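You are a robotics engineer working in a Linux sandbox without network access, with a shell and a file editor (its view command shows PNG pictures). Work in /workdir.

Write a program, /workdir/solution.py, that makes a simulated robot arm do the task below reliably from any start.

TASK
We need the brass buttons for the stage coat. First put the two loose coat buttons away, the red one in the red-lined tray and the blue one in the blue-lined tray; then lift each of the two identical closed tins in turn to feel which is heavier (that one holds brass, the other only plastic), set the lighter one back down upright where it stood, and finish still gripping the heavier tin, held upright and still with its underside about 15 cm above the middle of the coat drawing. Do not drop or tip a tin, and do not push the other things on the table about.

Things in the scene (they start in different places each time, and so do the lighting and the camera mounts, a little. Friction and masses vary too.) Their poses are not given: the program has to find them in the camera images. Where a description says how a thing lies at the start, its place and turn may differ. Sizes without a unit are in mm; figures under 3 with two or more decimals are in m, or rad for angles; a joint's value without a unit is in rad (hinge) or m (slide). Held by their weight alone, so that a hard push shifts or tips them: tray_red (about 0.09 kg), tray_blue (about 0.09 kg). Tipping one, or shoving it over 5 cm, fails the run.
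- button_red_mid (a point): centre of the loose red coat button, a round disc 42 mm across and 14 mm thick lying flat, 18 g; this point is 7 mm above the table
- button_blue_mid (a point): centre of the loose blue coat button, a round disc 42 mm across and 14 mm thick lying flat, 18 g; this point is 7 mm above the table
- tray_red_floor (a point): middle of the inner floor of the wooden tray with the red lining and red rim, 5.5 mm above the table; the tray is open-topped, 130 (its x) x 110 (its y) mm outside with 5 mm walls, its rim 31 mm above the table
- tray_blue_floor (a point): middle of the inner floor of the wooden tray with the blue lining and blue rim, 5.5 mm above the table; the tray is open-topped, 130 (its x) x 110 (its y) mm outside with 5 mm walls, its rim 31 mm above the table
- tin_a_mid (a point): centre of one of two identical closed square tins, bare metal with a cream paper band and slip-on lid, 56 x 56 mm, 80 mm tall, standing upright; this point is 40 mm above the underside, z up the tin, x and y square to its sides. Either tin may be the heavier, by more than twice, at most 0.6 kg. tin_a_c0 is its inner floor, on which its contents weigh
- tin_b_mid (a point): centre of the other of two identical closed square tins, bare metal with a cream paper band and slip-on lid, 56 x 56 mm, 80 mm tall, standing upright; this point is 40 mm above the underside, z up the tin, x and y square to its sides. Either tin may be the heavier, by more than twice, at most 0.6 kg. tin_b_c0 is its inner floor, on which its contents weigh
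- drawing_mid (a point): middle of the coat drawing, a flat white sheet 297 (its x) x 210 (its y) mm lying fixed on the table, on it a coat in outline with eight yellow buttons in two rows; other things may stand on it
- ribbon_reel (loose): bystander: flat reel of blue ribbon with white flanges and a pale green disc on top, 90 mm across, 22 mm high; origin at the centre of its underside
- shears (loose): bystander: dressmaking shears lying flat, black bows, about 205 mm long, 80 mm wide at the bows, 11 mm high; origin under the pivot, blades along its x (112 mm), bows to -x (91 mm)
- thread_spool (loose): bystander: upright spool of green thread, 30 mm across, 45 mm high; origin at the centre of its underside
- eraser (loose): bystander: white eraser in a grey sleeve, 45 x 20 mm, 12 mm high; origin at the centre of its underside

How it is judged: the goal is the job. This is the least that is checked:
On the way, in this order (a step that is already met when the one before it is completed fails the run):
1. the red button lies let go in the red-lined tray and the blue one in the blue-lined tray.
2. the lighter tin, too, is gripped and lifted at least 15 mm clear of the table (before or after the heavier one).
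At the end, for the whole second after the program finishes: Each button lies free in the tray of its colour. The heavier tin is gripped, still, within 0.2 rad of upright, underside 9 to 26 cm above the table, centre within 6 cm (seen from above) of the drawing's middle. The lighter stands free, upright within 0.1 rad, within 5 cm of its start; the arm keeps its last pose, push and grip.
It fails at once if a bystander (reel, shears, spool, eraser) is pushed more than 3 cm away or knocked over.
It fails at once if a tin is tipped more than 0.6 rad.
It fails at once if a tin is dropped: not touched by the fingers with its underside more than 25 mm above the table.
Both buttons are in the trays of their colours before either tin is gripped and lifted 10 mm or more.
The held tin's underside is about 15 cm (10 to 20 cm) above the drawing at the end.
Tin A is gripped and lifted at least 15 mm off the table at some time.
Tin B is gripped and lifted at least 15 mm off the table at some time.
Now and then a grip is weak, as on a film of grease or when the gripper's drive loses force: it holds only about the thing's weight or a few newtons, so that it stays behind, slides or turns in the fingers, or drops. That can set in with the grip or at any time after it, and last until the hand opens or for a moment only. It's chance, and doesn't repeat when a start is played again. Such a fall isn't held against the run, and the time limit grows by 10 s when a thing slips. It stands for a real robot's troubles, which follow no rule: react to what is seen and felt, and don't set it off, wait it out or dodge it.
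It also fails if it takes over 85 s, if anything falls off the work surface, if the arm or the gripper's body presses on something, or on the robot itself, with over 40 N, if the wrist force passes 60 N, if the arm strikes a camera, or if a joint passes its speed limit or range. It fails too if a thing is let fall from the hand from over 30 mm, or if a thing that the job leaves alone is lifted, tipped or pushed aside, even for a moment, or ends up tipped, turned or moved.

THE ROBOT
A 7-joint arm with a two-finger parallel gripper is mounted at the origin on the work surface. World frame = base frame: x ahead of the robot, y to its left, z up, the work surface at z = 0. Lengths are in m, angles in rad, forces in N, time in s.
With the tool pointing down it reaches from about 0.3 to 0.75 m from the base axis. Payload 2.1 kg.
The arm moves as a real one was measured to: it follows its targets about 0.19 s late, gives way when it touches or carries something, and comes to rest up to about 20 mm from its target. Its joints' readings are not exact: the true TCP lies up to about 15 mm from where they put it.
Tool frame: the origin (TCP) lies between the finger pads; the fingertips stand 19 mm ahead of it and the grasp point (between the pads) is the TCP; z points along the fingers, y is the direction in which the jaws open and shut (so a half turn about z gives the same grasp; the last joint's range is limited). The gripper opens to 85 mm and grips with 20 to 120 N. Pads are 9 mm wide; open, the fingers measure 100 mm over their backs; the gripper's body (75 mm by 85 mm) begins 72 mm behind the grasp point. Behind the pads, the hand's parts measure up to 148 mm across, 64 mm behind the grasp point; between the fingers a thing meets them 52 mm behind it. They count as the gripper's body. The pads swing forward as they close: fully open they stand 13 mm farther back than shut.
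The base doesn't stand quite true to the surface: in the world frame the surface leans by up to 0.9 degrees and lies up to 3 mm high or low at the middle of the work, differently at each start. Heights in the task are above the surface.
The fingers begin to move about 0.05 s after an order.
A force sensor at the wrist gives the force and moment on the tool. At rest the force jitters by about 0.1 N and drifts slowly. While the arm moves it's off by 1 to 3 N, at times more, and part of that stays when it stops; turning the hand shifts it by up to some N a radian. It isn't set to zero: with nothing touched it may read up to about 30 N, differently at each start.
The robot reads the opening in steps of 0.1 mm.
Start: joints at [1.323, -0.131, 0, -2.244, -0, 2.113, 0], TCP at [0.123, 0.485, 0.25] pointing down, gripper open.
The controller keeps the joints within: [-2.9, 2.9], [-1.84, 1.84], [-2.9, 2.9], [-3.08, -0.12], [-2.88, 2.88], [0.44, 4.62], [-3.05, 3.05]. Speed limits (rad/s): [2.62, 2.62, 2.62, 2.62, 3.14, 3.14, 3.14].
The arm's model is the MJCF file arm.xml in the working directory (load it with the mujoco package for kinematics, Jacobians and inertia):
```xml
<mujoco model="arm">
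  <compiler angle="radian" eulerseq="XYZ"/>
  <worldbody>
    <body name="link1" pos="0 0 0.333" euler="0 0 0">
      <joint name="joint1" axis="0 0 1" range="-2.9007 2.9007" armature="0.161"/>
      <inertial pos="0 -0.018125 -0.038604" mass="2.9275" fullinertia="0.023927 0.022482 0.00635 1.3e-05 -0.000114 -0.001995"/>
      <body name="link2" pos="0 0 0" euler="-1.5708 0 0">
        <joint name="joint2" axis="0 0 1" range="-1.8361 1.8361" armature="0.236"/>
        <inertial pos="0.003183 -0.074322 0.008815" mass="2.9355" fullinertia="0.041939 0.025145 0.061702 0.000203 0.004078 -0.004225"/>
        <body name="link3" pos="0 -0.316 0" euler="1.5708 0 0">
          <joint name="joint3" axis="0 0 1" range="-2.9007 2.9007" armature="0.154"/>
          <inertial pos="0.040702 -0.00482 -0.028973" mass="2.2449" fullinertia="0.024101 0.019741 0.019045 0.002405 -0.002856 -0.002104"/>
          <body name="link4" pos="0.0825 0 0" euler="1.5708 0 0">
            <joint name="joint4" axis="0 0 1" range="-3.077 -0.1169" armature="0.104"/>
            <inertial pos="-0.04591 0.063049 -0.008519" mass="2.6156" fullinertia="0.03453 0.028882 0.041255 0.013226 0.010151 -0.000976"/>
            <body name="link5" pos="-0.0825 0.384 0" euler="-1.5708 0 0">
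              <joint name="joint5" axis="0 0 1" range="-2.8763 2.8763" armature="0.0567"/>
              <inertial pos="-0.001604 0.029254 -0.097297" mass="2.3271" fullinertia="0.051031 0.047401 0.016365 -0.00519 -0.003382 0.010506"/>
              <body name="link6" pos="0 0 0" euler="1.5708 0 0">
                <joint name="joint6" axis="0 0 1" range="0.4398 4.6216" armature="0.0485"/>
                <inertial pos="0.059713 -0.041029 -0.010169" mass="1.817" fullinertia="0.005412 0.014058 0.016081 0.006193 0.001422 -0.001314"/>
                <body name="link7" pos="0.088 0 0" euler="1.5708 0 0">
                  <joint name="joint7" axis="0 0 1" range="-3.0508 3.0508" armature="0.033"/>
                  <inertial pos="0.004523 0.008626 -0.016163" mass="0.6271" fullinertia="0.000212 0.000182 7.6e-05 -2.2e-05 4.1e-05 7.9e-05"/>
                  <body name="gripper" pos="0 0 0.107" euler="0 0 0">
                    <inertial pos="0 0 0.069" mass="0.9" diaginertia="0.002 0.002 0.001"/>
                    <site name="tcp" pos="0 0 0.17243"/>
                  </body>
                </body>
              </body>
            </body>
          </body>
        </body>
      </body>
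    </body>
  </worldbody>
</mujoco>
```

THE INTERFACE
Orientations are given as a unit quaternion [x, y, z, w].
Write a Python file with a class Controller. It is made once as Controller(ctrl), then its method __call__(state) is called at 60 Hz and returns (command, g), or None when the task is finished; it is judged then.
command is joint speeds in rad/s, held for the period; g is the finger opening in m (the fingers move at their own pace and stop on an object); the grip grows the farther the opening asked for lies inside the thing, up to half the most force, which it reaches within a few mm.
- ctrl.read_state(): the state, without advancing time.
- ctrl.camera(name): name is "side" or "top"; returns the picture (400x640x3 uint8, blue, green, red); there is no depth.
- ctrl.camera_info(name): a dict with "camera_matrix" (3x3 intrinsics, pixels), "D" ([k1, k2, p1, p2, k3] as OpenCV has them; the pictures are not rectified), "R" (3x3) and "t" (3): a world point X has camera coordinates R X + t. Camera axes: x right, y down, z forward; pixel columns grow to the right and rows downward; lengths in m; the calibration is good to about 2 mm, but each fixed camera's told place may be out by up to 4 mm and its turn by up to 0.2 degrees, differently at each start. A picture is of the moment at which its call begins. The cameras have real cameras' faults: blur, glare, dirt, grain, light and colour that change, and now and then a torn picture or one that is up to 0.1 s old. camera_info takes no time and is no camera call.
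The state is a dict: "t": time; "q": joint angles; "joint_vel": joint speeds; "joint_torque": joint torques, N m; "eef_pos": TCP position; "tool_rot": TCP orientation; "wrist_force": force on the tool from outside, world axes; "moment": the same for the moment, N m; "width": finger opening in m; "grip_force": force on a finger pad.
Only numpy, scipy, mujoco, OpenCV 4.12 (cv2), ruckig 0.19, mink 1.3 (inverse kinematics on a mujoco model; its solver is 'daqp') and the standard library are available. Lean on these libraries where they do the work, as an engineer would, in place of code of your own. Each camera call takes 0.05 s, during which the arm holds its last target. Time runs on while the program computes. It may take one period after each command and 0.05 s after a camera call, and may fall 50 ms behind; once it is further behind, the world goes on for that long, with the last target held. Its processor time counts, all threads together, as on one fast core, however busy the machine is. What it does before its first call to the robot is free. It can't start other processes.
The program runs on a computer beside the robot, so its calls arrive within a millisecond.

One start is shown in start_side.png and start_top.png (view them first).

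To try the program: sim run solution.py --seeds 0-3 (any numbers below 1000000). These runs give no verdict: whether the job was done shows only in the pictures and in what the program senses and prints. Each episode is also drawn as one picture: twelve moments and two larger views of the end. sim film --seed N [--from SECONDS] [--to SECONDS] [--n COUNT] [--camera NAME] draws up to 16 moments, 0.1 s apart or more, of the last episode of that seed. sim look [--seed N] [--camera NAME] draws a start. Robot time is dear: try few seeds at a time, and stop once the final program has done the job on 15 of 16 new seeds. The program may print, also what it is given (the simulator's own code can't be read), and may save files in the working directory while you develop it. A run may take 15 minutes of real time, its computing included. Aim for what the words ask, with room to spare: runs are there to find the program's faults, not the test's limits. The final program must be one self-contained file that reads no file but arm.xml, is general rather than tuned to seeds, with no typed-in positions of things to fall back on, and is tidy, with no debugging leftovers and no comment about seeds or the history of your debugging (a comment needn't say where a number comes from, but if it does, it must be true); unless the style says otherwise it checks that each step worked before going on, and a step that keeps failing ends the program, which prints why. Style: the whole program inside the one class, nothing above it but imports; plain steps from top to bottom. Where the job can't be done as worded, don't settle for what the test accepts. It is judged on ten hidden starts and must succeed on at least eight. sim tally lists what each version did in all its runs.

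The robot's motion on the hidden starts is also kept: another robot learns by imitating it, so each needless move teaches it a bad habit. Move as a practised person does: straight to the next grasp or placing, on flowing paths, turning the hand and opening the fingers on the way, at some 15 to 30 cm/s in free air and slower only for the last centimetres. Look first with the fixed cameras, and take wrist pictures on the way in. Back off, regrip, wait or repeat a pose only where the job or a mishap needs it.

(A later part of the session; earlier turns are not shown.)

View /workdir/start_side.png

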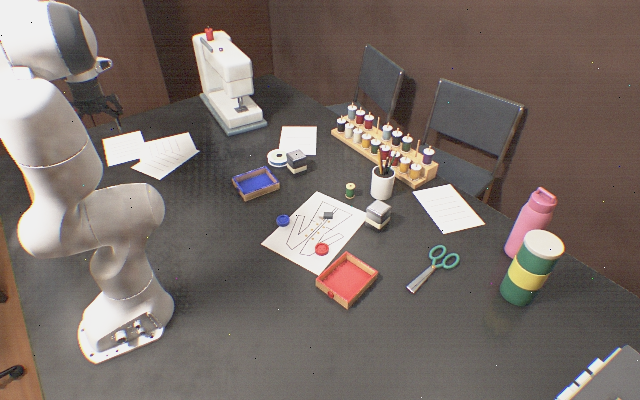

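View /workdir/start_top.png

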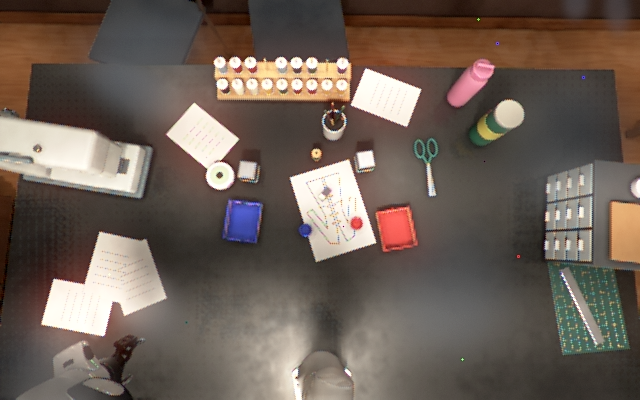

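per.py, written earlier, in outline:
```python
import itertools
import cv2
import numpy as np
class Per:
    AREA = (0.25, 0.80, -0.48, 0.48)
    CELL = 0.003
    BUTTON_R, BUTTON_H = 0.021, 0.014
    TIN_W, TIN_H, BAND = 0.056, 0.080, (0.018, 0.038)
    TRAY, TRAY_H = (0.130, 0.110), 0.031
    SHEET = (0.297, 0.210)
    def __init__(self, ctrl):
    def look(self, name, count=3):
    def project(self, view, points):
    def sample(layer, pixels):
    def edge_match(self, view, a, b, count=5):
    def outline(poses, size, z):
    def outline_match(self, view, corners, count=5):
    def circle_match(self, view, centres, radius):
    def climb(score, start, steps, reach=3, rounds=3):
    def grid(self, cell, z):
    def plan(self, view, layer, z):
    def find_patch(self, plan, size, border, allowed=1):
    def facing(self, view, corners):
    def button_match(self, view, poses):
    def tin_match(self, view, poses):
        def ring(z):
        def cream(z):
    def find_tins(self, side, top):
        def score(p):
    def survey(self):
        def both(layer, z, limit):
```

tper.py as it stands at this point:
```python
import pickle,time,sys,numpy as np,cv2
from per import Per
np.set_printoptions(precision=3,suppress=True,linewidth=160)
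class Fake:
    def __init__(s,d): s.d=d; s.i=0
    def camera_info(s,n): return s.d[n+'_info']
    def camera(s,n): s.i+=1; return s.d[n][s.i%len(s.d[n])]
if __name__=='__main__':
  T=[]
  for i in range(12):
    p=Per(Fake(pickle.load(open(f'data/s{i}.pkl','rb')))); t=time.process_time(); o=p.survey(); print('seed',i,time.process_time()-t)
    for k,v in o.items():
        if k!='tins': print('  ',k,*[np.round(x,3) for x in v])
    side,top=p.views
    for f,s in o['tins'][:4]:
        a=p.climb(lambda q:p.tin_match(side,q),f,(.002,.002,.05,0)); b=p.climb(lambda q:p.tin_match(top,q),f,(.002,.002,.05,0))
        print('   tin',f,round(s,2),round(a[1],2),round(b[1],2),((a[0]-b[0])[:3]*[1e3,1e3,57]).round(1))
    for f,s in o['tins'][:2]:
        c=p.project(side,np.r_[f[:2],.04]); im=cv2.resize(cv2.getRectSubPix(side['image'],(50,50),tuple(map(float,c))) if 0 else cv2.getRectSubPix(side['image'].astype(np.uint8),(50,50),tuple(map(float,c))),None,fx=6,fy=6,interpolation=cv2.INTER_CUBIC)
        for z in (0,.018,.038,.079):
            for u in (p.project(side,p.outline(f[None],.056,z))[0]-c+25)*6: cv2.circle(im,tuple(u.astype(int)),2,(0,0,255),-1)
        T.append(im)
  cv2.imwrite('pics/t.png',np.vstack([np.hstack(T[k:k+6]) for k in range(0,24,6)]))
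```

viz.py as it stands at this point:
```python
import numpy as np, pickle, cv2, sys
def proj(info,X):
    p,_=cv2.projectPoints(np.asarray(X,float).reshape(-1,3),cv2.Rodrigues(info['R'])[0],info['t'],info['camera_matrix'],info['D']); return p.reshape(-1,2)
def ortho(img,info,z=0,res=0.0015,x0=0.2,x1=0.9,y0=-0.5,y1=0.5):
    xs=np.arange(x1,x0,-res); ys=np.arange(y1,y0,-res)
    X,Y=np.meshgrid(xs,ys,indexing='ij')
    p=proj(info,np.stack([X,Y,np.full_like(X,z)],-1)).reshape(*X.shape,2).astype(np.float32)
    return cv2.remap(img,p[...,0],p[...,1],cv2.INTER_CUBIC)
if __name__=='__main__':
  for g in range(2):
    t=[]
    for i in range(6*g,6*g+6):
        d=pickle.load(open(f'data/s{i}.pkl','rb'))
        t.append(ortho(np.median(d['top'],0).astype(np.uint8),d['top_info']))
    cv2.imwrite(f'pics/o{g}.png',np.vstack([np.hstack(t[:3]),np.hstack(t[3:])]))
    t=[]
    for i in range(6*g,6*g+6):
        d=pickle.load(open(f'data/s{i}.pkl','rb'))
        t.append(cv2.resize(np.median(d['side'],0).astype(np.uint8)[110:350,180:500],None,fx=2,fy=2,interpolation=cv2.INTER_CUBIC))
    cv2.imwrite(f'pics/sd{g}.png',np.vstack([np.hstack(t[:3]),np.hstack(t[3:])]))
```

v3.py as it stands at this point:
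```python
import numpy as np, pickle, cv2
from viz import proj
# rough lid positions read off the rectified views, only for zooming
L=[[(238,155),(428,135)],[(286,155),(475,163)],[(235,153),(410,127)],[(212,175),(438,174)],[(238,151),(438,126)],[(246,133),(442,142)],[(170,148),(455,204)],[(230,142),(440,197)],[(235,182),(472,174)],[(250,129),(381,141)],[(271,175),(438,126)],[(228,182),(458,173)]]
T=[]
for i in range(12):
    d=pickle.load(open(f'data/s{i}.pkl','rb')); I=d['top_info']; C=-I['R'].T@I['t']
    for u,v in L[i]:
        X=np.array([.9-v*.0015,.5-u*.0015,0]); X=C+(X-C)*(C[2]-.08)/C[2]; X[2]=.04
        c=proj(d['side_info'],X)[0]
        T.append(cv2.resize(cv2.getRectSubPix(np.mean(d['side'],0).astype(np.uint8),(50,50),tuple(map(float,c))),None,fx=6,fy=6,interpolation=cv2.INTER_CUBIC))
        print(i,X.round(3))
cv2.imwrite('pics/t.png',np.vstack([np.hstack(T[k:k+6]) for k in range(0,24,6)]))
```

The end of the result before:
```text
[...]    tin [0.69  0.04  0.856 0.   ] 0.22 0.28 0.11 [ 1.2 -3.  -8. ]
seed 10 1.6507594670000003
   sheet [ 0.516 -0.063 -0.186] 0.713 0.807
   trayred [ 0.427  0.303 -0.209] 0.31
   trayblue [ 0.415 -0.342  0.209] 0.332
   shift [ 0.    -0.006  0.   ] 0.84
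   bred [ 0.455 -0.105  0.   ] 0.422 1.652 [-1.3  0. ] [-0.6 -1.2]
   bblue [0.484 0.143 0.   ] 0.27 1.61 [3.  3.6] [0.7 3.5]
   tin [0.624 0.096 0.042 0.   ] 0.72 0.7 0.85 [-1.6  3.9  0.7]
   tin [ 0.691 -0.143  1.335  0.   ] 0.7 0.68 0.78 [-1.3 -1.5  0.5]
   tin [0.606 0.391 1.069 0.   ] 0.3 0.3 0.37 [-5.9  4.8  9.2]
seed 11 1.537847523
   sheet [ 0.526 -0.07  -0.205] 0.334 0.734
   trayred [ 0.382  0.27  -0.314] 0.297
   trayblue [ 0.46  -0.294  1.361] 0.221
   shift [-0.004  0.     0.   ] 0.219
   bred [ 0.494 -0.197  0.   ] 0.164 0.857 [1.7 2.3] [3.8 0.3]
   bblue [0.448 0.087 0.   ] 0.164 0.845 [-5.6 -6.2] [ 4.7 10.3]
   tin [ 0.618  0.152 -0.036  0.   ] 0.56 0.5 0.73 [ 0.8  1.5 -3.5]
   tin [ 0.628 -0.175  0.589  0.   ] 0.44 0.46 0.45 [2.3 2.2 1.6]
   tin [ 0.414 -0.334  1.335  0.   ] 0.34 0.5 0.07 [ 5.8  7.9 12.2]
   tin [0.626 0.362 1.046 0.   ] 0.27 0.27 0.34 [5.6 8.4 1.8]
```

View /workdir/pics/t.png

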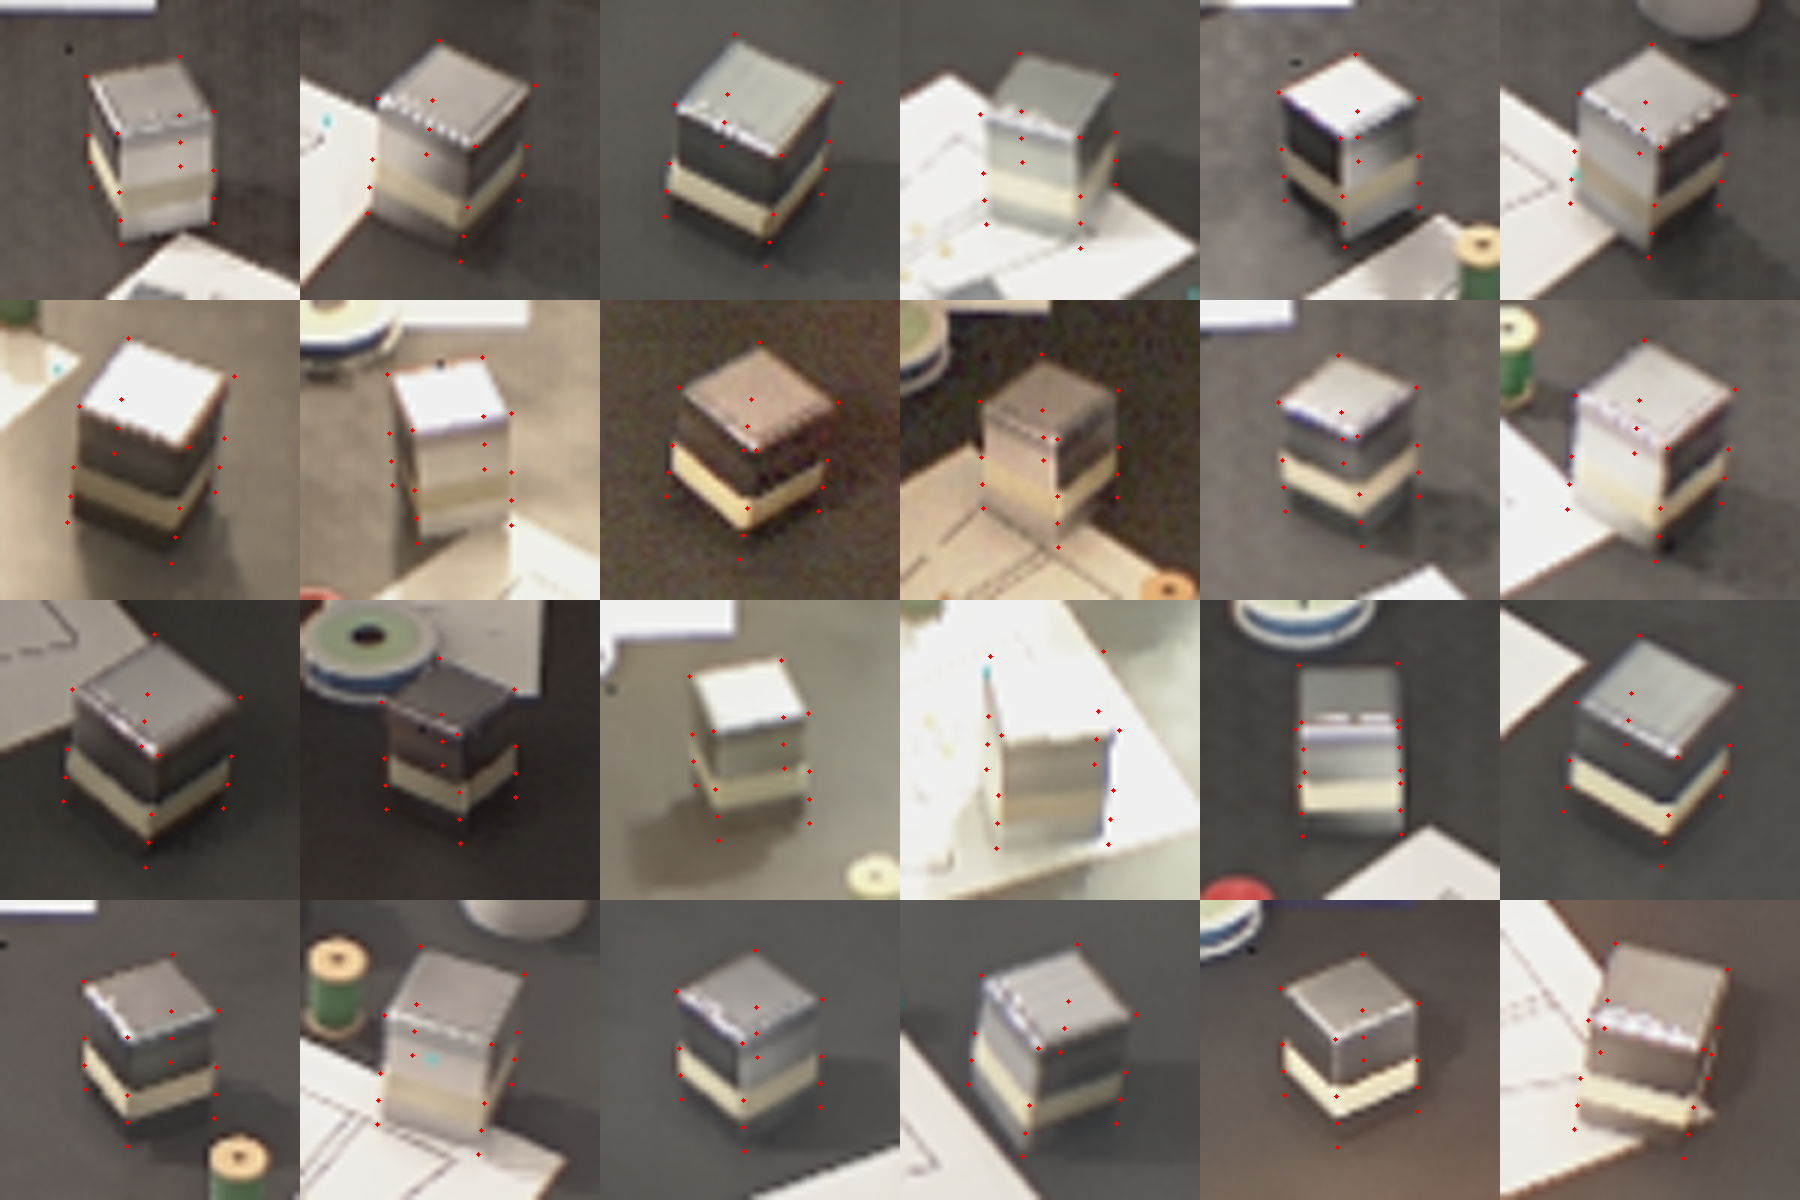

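```bash
cd /workdir; cat > v4.py <<'E'
import pickle,numpy as np,cv2
from per import Per
from tper import Fake
from scipy.spatial.transform import Rotation as Ro
prof=[]
for i in range(12):
    p=Per(Fake(pickle.load(open(f'data/s{i}.pkl','rb')))); o=p.survey(); side=p.views[0]
    for f,s in o['tins'][:2]:
        f=p.climb(lambda q:p.outline_match(side,p.outline(q,.056,.079)).sum(1),f,(.001,.001,.02,0))[0]
        seen=p.facing(side,p.outline(f[None],.056,0))[0]; r=[]
        for z in np.arange(0,.06,.002):
            a=p.outline(f[None],.056,z); m=(a+np.roll(a,-1,1))/2
            r.append((p.sample(side['cream'],p.project(side,m))[0]*seen).sum()/seen.sum())
        prof.append(r)
print(np.c_[np.arange(0,60,2),np.mean(prof,0)].round(3).T)
T=[]
for f,k in (('id156713',4),('id271597',4),('jd26249',3),('jd26249',4),('jd26249',5),('jd76402',4)):
    log,pics,info=pickle.load(open(f'data/{f}.pkl','rb')); P=pics[k]; st=P['st']; R=Ro.from_quat(st['tool_rot']).as_matrix()
    from viz import proj
    z,y=np.mgrid[-.2:.04:.0004,-.11:.11:.0004]
    X=st['eef_pos']+y[...,None]*R[:,1]+z[...,None]*R[:,2]
    u=proj(info['side'],X).reshape(*y.shape,2).astype(np.float32)
    im=cv2.remap(np.mean(P['side'],0).astype(np.uint8),u,None,cv2.INTER_CUBIC); im=(255*(im/255)**.6).astype(np.uint8)
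    for a in range(0,600,50):
        for b in range(25,550,50): cv2.circle(im,(b,a),1,(0,0,255),-1)
    cv2.circle(im,(275,500),3,(0,255,0),-1); cv2.putText(im,str(st['width']),(10,590),0,.7,(0,0,255))
    T.append(im)
cv2.imwrite('pics/t.png',np.vstack([np.hstack(T[:3]),np.hstack(T[3:])]))
E
python v4.py
```

View /workdir/pics/t.png

```text
[[ 0.     2.     4.     6.     8.    10.    12.    14.    16.    18.    20.    22.    24.    26.    28.    30.    32.    34.    36.    38.    40.    42.
  44.    46.    48.    50.    52.    54.    56.    58.   ]
 [-0.004 -0.006 -0.006 -0.006 -0.004 -0.002  0.003  0.01   0.02   0.033  0.046  0.059  0.069  0.077  0.083  0.087  0.088  0.086  0.079  0.071  0.06   0.05
   0.039  0.028  0.016  0.007 -0.001 -0.006 -0.009 -0.011]]
```

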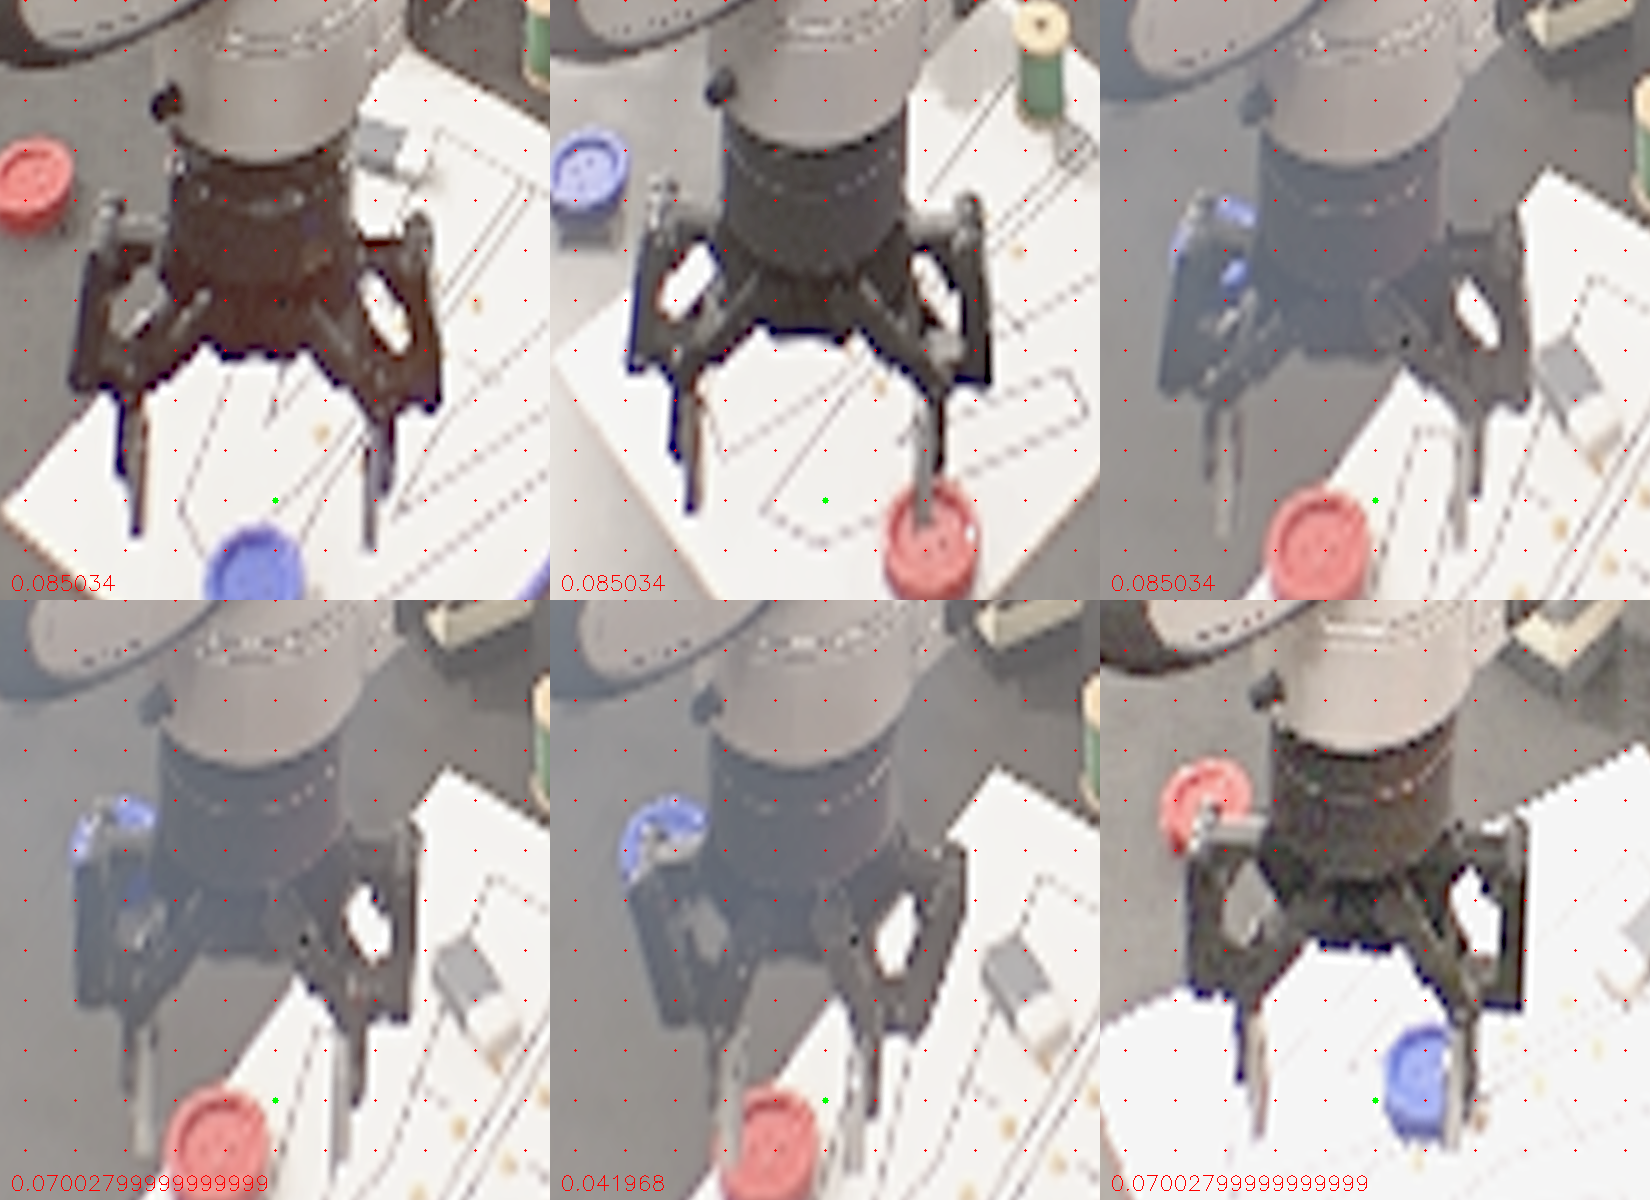

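```bash
cd /workdir; cat > hand.py <<'E'
import pickle,numpy as np,cv2
from per import Per
from scipy.spatial.transform import Rotation as Ro
np.set_printoptions(precision=1,suppress=True,linewidth=160)
class F:
    def __init__(s,info): s.info=info; s.i=0
    def camera_info(s,n): return s.info[n]
    def camera(s,n): s.i+=1; return s.P[n][s.i%len(s.P[n])]
G0=dict(cr=37.5,cz=-125,wr=43,wz=-165,py=28,px=17,pz=-72,ky=62,kz=-120,kw=6,kx=12,ey=24,ez=-66,sy=13,sz=-112,sw=7,sx=18,fy=8,fz=-72,ox=12,oz=-58,tz=-12,tx=7)
def sprite(p,view,tcp,R,width,g,half=48):
    w=width*500; adv=np.sqrt(57**2-(w-5.7)**2)-43.5
    def slab(pts,x): return [(s*x,y,z) for y,z in pts for s in(-1,1)]
    def bar(a,b,h,x): return slab([(y+s*h,z) for y,z in(a,b) for s in(-1,1)],x)
    def drum(r,z0,z1): return [(r*np.cos(a),r*np.sin(a),z) for a in np.arange(24)*np.pi/12 for z in(z0,z1)]
    parts=[drum(g['cr'],-172,g['cz']),bar((0,-130),(0,g['pz']),g['py'],g['px'])]
    finger=[bar((g['ky'],g['kz']+adv*1.0),(w+g['ey'],g['ez']+adv),g['kw'],g['kx']),
            bar((g['sy'],g['sz']),(w+g['fy'],g['fz']+adv),g['sw'],g['sx']),
            bar((w+g['ey']/2+2,g['ez']-4+adv),(w+g['ey']/2+2,g['oz']+adv),g['ey']/2+2,g['ox']),
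            bar((w+4.5,-60+adv),(w+4.5,g['tz']+adv),3.5,g['tx']),
            bar((w+2,-20+adv),(w+2,6+adv),2,4.5)]
    parts+=finger+[np.array(f)*[1,-1,1] for f in finger]
    c=np.round(p.project(view,tcp-.07*R[:,2])).astype(int)
    m=np.zeros((8*half,8*half),np.uint8)
    for part,val in [(q,255) for q in parts]+[(drum(g['wr'],-230,g['wz']),0)]:
        u=(p.project(view,tcp+np.array(part)@R.T/1000)-c+half+.5)*4-.5
        cv2.fillConvexPoly(m,cv2.convexHull(np.round(u*16).astype(np.int32)),val,cv2.LINE_AA,4)
    m=cv2.GaussianBlur(cv2.resize(m,None,fx=.25,fy=.25,interpolation=cv2.INTER_AREA).astype(np.float32)/255,(0,0),.5)
    return m,c
def slope(view):
    L=cv2.GaussianBlur(view['image'].mean(2),(0,0),.6); g=cv2.merge([cv2.Scharr(L,-1,*d,scale=1/32) for d in((1,0),(0,1))])
    pw=(g**2).sum(2); fl=4+6*np.median(pw)
    return (g/np.sqrt(cv2.dilate(pw,np.ones((3,3)))+fl)[...,None]).astype(np.float32)
def match(p,view,st,g,half=48,r=10):
    R=Ro.from_quat(st['tool_rot']).as_matrix(); m,c=sprite(p,view,st['eef_pos'],R,st['width'],g)
    t=-cv2.merge([cv2.Scharr(m,-1,*d,scale=1/32) for d in((1,0),(0,1))])
    roi=cv2.copyMakeBorder(view['slope'],60,60,60,60,0)[c[1]+60-half-r:c[1]+60+half+r,c[0]+60-half-r:c[0]+60+half+r]
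    S=cv2.matchTemplate(roi,t,cv2.TM_CCORR)/np.sqrt(np.linalg.norm(t,axis=2).sum()*300)
    S=cv2.resize(S,None,fx=5,fy=5,interpolation=cv2.INTER_CUBIC); _,v,_,l=cv2.minMaxLoc(S)
    return v,(np.array(l)-2)/5-r,m,c
D=[]
for f in ('id156713','id50183','id271597','jd26249','jd76402'):
    log,pics,info=pickle.load(open(f'data/{f}.pkl','rb')); k=F(info); p=Per(k)
    for P in pics[1:]:
        k.P=P; v=p.look('side',4); v['slope']=slope(v); D.append((f,p,v,p.look('top',4),P['st']))
if __name__=='__main__':
  g=dict(G0)
  tot=lambda g:np.mean([match(p,v,st,g)[0] for f,p,v,t,st in D])
  b=tot(g); print(b)
  for step in (3,2,2,1,1):
    for k in g:
        if k=='cr': continue
        for s in(step,-step):
            while (x:=tot({**g,k:g[k]+s}))>b and abs(g[k]+s-G0[k])<16: b=x; g[k]+=s
    print(b,g)
  pickle.dump(g,open('data/g.pkl','wb')); T=[]
  for i,(f,p,v,t,st) in enumerate(D):
    s,l,m,c=match(p,v,st,g); print(f,st['eef_pos']*100,round(s,2),l)
    if i%2==0:
        im=cv2.resize(cv2.getRectSubPix((255*(v['image']/255)**.7).astype(np.uint8),(96,96),tuple(map(float,c+l-.5))),None,fx=3.5,fy=3.5,interpolation=cv2.INTER_CUBIC)
        cv2.drawContours(im,cv2.findContours((cv2.resize(m,None,fx=3.5,fy=3.5)>.5).astype(np.uint8),1,1)[0],-1,(0,255,0),1); T.append(im)
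  T+=[T[0]*0]*6
  cv2.imwrite('pics/t.png',np.vstack([np.hstack(T[k:k+6]) for k in range(0,24,6)]))
E
time python hand.py
```

View /workdir/pics/t.png

```text
0.2575021035141415
0.3452712496121724 {'cr': 37.5, 'cz': -113, 'wr': 37, 'wz': -171, 'py': 31, 'px': 11, 'pz': -72, 'ky': 53, 'kz': -105, 'kw': 6, 'kx': 12, 'ey': 24, 'ez': -57, 'sy': -2, 'sz': -97, 'sw': 10, 'sx': 18, 'fy': -4, 'fz': -69, 'ox': 12, 'oz': -52, 'tz': -12, 'tx': 4}
0.38516753249698216 {'cr': 37.5, 'cz': -125, 'wr': 37, 'wz': -173, 'py': 35, 'px': 11, 'pz': -72, 'ky': 59, 'kz': -105, 'kw': 6, 'kx': 10, 'ey': 24, 'ez': -55, 'sy': 12, 'sz': -97, 'sw': 4, 'sx': 18, 'fy': -4, 'fz': -67, 'ox': 12, 'oz': -54, 'tz': -12, 'tx': 4}
0.38876317739486693 {'cr': 37.5, 'cz': -127, 'wr': 39, 'wz': -175, 'py': 33, 'px': 11, 'pz': -72, 'ky': 61, 'kz': -105, 'kw': 6, 'kx': 10, 'ey': 24, 'ez': -55, 'sy': 12, 'sz': -99, 'sw': 4, 'sx': 18, 'fy': -2, 'fz': -67, 'ox': 12, 'oz': -54, 'tz': -12, 'tx': 4}
0.3924398157331679 {'cr': 37.5, 'cz': -127, 'wr': 40, 'wz': -175, 'py': 34, 'px': 10, 'pz': -72, 'ky': 60, 'kz': -105, 'kw': 6, 'kx': 10, 'ey': 24, 'ez': -55, 'sy': 10, 'sz': -97, 'sw': 3, 'sx': 17, 'fy': -2, 'fz': -65, 'ox': 12, 'oz': -54, 'tz': -11, 'tx': 4}
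0.39311185479164124 {'cr': 37.5, 'cz': -126, 'wr': 40, 'wz': -175, 'py': 35, 'px': 10, 'pz': -71, 'ky': 60, 'kz': -105, 'kw': 6, 'kx': 9, 'ey': 24, 'ez': -55, 'sy': 9, 'sz': -97, 'sw': 4, 'sx': 17, 'fy': -1, 'fz': -64, 'ox': 12, 'oz': -54, 'tz': -11, 'tx': 4}
id156713 [44.4  9.8 14.9] 0.34 [-1.4  1.4]
id156713 [42.9  5.   6.9] 0.3 [-2.4  0.6]
id156713 [ 41.8 -10.    6.7] 0.36 [-2.8  0.8]
id156713 [ 41.8 -10.    6.7] 0.49 [-2.6  1.4]
id156713 [ 62.  -15.   15.7] 0.4 [-1.8  1. ]
id156713 [61.9 15.1 15.8] 0.37 [-1.6  1.4]
id156713 [45.3  0.3  9.6] 0.37 [-2.   1.2]
id50183 [44.4  9.8 14.9] 0.41 [-0.6  1.6]
id50183 [42.9  5.   6.9] 0.33 [-1.6  1.6]
id50183 [ 41.8 -10.    6.7] 0.34 [-1.8  1.4]
id50183 [ 41.8 -10.    6.7] 0.45 [-1.8  1.6]
id50183 [ 62.  -15.   15.7] 0.41 [-0.8  1.4]
id50183 [61.9 15.1 15.8] 0.37 [-1.   1.8]
id50183 [45.3  0.3  9.6] 0.46 [-1.   1.6]
id271597 [44.4  9.8 14.9] 0.44 [-1.8 -0.6]
id271597 [42.9  5.   6.9] 0.35 [-2.  -0.8]
id271597 [ 41.8 -10.    6.7] 0.36 [-2.6 -1.4]
id271597 [ 41.8 -10.    6.7] 0.48 [-2.2 -1. ]
id271597 [ 62.  -15.   15.7] 0.41 [-2.2 -1.4]
id271597 [61.9 15.1 15.8] 0.44 [-2.  -0.8]
id271597 [45.3  0.3  9.6] 0.47 [-1.8 -0.8]
jd26249 [45.  10.1 12. ] 0.4 [-3.2  0.8]
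jd26249 [45.2 10.1  4.9] 0.37 [-3.2  0.6]
jd26249 [44.  -4.9  5. ] 0.39 [-3.4  1.2]
jd26249 [44.  -4.9  5. ] 0.41 [-3.4  1. ]
jd26249 [44. -5.  5.] 0.35 [-3.4  1. ]
jd26249 [44. -5.  5.] 0.33 [-4.2  0.6]
jd26249 [50.  -5.  15.1] 0.42 [-3.8  1.2]
jd26249 [ 66.3 -15.1  14.8] 0.42 [-3.6  0.6]
jd26249 [66. 15. 15.] 0.39 [-3.2  1.4]
jd26249 [66.1 14.9 17.5] 0.36 [-3.2  1.4]
jd26249 [44.6  9.9 12.2] 0.4 [-3.2  0.6]
jd26249 [45.2 10.   5. ] 0.37 [-3.2  0.6]
jd76402 [45.  10.1 12. ] 0.37 [-1.8  0. ]
jd76402 [45.2 10.1  4.9] 0.37 [-1.6  0.2]
jd76402 [44.  -4.9  5. ] 0.45 [-2.4  0.6]
jd76402 [44.  -4.9  5. ] 0.44 [-2.4  0.4]
jd76402 [44. -5.  5.] 0.38 [-2.4  0.4]
jd76402 [44. -5.  5.] 0.33 [-2.6 -0.2]
jd76402 [50.  -5.  15.1] 0.41 [-2.2  0.6]
jd76402 [ 66.3 -15.1  14.8] 0.44 [-1.8 -0.4]
jd76402 [66. 15. 15.] 0.4 [-1.6  0.4]
jd76402 [66.1 14.9 17.5] 0.41 [-2.2  0.4]
jd76402 [44.6  9.9 12.2] 0.36 [-2.  -0.2]
jd76402 [45.2 10.   5. ] 0.34 [-1.6  0. ]

real	1m9.962s
user	1m9.147s
sys	0m1.848s
```

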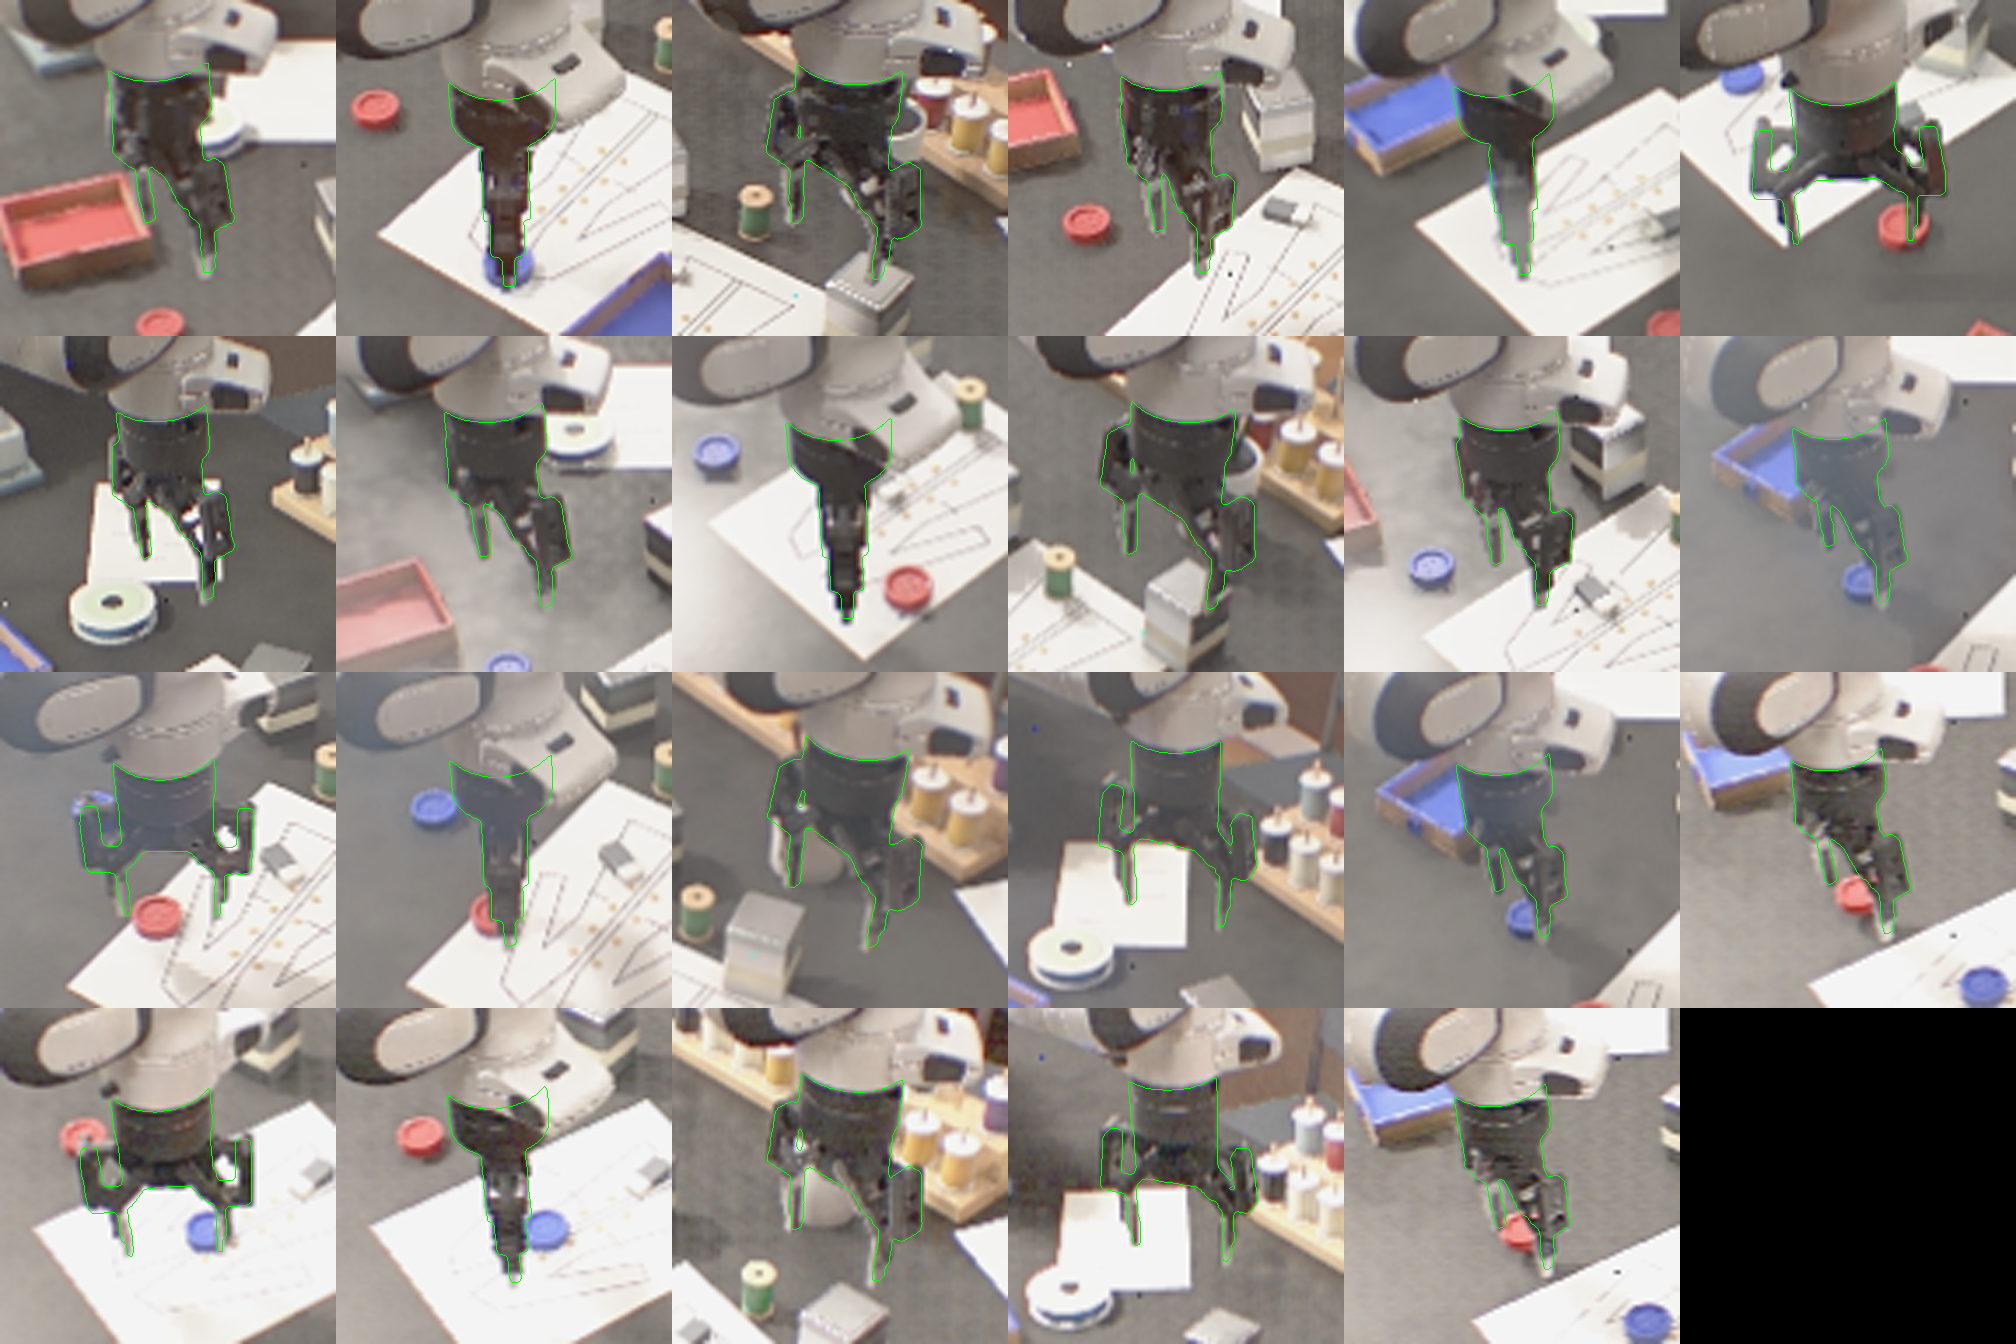

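```bash
cd /workdir; cat > cap2.py <<'E'
from hand import *
g=pickle.load(open('data/g.pkl','rb')); T=[]
def dark(p,view,C,r):
    a=np.linspace(0,2*np.pi,32,endpoint=False); u=np.c_[np.cos(a),np.sin(a),0*a]
    f=lambda k:p.sample(view['light'],p.project(view,C[:,None]+k*u))
    return np.tanh((f(r+.003)-f(r-.003))/.5).mean(1)
for i,(f,p,v,t,st) in enumerate(D):
    R=Ro.from_quat(st['tool_rot']).as_matrix(); s,l,m,c=match(p,v,st,g); C=st['eef_pos']-R[:,2]*.334
    rs=np.arange(.026,.042,.001)
    o=[p.climb(lambda d:dark(p,t,C+d,r),(0,0,0),(.003,.003,0),6) for r in rs]; k=np.argmax([x[1] for x in o]); d=o[k][0]
    e=p.climb(lambda e:-np.linalg.norm(p.project(v,st['eef_pos']-.08*R[:,2]+e)-p.project(v,st['eef_pos']-.08*R[:,2])-l,axis=1)**2-(np.linalg.norm(p.project(t,C+e)-p.project(t,C+d),axis=1)**2)*.1,(0,0,0),(.003,)*3,6,5)
    h=p.climb(lambda z:dark(p,v,C+e[0]+z,rs[k]),(0,0,0),(0,0,.002),10)
    print(f,st['eef_pos']*100,rs[k].round(3),round(o[k][1],2),d*1e3,e[0]*1e3,h[0][2].round(4),round(h[1],2))
E
python cap2.py
```

```text
id156713 [44.4  9.8 14.9] 0.033 0.82 [4.2 0.7 0. ] [-0.8  5.  -6.9] -0.0103 0.05
id156713 [42.9  5.   6.9] 0.033 0.76 [3. 0. 0.] [-3.9  4.3 -2.7] -0.0219 0.07
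id156713 [ 41.8 -10.    6.7] 0.034 0.92 [ 1.8 -2.3  0. ] [-5.8  2.3 -0.8] 0.0063 0.15
id156713 [ 41.8 -10.    6.7] 0.033 0.91 [ 2.3 -2.3  0. ] [-5.4  2.1 -3. ] 0.01 0.16
id156713 [ 62.  -15.   15.7] 0.032 0.85 [ 5.5 -3.5  0. ] [-2.6  1.5 -2.2] -0.0188 0.07
id156713 [61.9 15.1 15.8] 0.032 0.81 [7.2 1.8 0. ] [ 2.1  8.3 -8.9] -0.0222 0.02
id156713 [45.3  0.3  9.6] 0.034 0.73 [ 4.8 -0.7  0. ] [-2.5  4.  -5.2] -0.0197 0.08
id50183 [44.4  9.8 14.9] 0.033 0.8 [-1.8  3.7  0. ] [-0.6  4.4 -7.6] -0.014 0.03
id50183 [42.9  5.   6.9] 0.033 0.83 [-2.3  3.7  0. ] [-3.1  4.7 -7.2] -0.0222 0.03
id50183 [ 41.8 -10.    6.7] 0.033 0.89 [-3.7  1.8  0. ] [-4.6  1.9 -3.5] 0.0128 0.26
id50183 [ 41.8 -10.    6.7] 0.033 0.88 [-3.7  2.3  0. ] [-4.4  2.2 -4.6] 0.0137 0.26
id50183 [ 62.  -15.   15.7] 0.032 0.77 [-1.2  1.3  0. ] [-1.2  1.1 -4.6] -0.0219 0.04
id50183 [61.9 15.1 15.8] 0.032 0.76 [0.7 4.8 0. ] [  2.    8.1 -10.7] -0.011 0.01
id50183 [45.3  0.3  9.6] 0.033 0.85 [-1.8  3.   0. ] [-1.7  3.3 -7. ] -0.0222 0.05
id271597 [44.4  9.8 14.9] 0.033 0.9 [4.2 0.5 0. ] [-1.9  3.6  1.2] 0.002 0.06
id271597 [42.9  5.   6.9] 0.033 0.91 [ 4.2 -0.5  0. ] [-2.8  3.2  2.7] 0.0065 0.13
id271597 [ 41.8 -10.    6.7] 0.033 0.94 [ 2.5 -3.5  0. ] [-5.2  1.9  7.4] 0.0067 0.39
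id271597 [ 41.8 -10.    6.7] 0.033 0.92 [ 2.5 -3.   0. ] [-4.3  1.7  5.5] 0.0083 0.4
id271597 [ 62.  -15.   15.7] 0.032 0.88 [ 6.  -4.2  0. ] [-4.4  2.3  6.2] -0.006 0.1
id271597 [61.9 15.1 15.8] 0.032 0.76 [7.3 1.7 0. ] [-0.9  5.7  1. ] -0.0196 0.03
id271597 [45.3  0.3  9.6] 0.033 0.93 [ 4.3 -1.2  0. ] [-2.5  2.5  2.9] 0.008 0.13
jd26249 [45.  10.1 12. ] 0.033 0.78 [5.3 0.7 0. ] [-4.5  6.7 -4.6] -0.0192 0.05
jd26249 [45.2 10.1  4.9] 0.033 0.76 [5.3 0.7 0. ] [-4.9  6.9 -4.3] -0.006 0.02
jd26249 [44.  -4.9  5. ] 0.033 0.85 [ 4.2 -1.2  0. ] [-6.2  4.6 -4.1] 0.0115 0.23
jd26249 [44.  -4.9  5. ] 0.033 0.86 [ 4.2 -1.2  0. ] [-6.1  4.7 -3.5] 0.0103 0.25
jd26249 [44. -5.  5.] 0.033 0.84 [ 4.2 -1.3  0. ] [-6.2  4.5 -3.3] 0.0103 0.25
jd26249 [44. -5.  5.] 0.033 0.83 [ 3.7 -1.2  0. ] [-7.8  5.5 -1.5] 0.0085 0.14
jd26249 [50.  -5.  15.1] 0.033 0.88 [ 6.  -1.8  0. ] [-5.9  5.  -3.8] 0.0103 0.1
jd26249 [ 66.3 -15.1  14.8] 0.031 0.88 [ 8.5 -3.   0. ] [-4.9  4.9 -1.7] -0.0219 0.05
jd26249 [66. 15. 15.] 0.031 0.7 [9.5 1.2 0. ] [-0.9 10.1 -8.9] -0.018 0.02
jd26249 [66.1 14.9 17.5] 0.031 0.66 [9.7 1.2 0. ] [-0.6 10.1 -8.6] -0.0097 0.02
jd26249 [44.6  9.9 12.2] 0.033 0.77 [5.3 0.7 0. ] [-4.5  6.6 -3.9] -0.02 0.04
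jd26249 [45.2 10.   5. ] 0.033 0.74 [5.3 0.7 0. ] [-4.9  6.9 -4.3] -0.006 0.04
jd76402 [45.  10.1 12. ] 0.033 0.81 [-0.5  0.   0. ] [-3.9  1.8  1.1] 0.002 0.03
jd76402 [45.2 10.1  4.9] 0.033 0.79 [-0.7 -0.5  0. ] [-4.   1.3  0.8] -0.004 0.02
jd76402 [44.  -4.9  5. ] 0.034 0.88 [-1.7 -2.3  0. ] [-6.6  0.7  1.7] 0.0052 0.08
jd76402 [44.  -4.9  5. ] 0.034 0.89 [-1.7 -2.3  0. ] [-6.6  0.7  2.4] 0.0045 0.1
jd76402 [44. -5.  5.] 0.034 0.88 [-1.7 -2.3  0. ] [-6.6  0.7  2.4] 0.0048 0.09
jd76402 [44. -5.  5.] 0.033 0.87 [-1.8 -2.3  0. ] [-6.8  0.9  4.7] 0.0032 0.09
jd76402 [50.  -5.  15.1] 0.033 0.9 [ 0.5 -2.5  0. ] [-5.3  0.9  0.6] 0.006 0.04
jd76402 [ 66.3 -15.1  14.8] 0.032 0.89 [ 3.  -4.2  0. ] [-5.1  0.7  4.2] -0.002 0.03
jd76402 [66. 15. 15.] 0.031 0.64 [ 3.  -0.7  0. ] [-2.5  2.7 -1.1] 0.0069 0.01
jd76402 [66.1 14.9 17.5] 0.032 0.69 [4.7 0.  0. ] [-2.5  4.6 -1.6] -0.0097 0.01
jd76402 [44.6  9.9 12.2] 0.033 0.8 [-0.5 -0.5  0. ] [-4.5  1.5  2.3] -0.0017 0.03
jd76402 [45.2 10.   5. ] 0.033 0.8 [-0.7 -0.5  0. ] [-4.   1.2  1.7] -0.0052 0.04
```

```bash
cd /workdir; cat > cap3.py <<'E'
from hand import *
import tper, itertools
from scipy.optimize import minimize
g=pickle.load(open('data/g.pkl','rb'))
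for f in dict.fromkeys(d[0] for d in D):
    S=[d for d in D if d[0]==f]; ang=np.arange(-3,3.1,.5)
    for ax in ([.65,.76,-.0],):
        sc=[np.mean([match(p,v,{**st,'tool_rot':(Ro.from_rotvec(np.radians(a)*np.array(ax))*Ro.from_quat(st['tool_rot'])).as_quat()},g)[0] for _,p,v,t,st in S]) for a in ang]
        c=np.polyfit(ang,sc,2); print(f,'tilt',round(-c[1]/2/c[0],2))
_,p,v,t,st=D[3]
T=[]
for i in (1,3,4,5,17,24):
    _,p,v,t,st=D[i]; C=st['eef_pos']+[0,0,.346]
    r=[]
    for w in (v,t):
        c=p.project(w,C); im=cv2.resize(cv2.getRectSubPix(w['image'].astype(np.uint8),(65,65),tuple(map(float,c))),None,fx=5,fy=5,interpolation=cv2.INTER_CUBIC); cv2.circle(im,(162,162),3,(0,255,0),-1); r.append(im)
    T.append(np.vstack(r))
cv2.imwrite('pics/t.png',np.hstack(T))
E
python cap3.py
```

View /workdir/pics/t.png

```text
id156713 tilt 1.41
id50183 tilt 1.12
id271597 tilt 1.1
jd26249 tilt 0.38
jd76402 tilt 0.68
```

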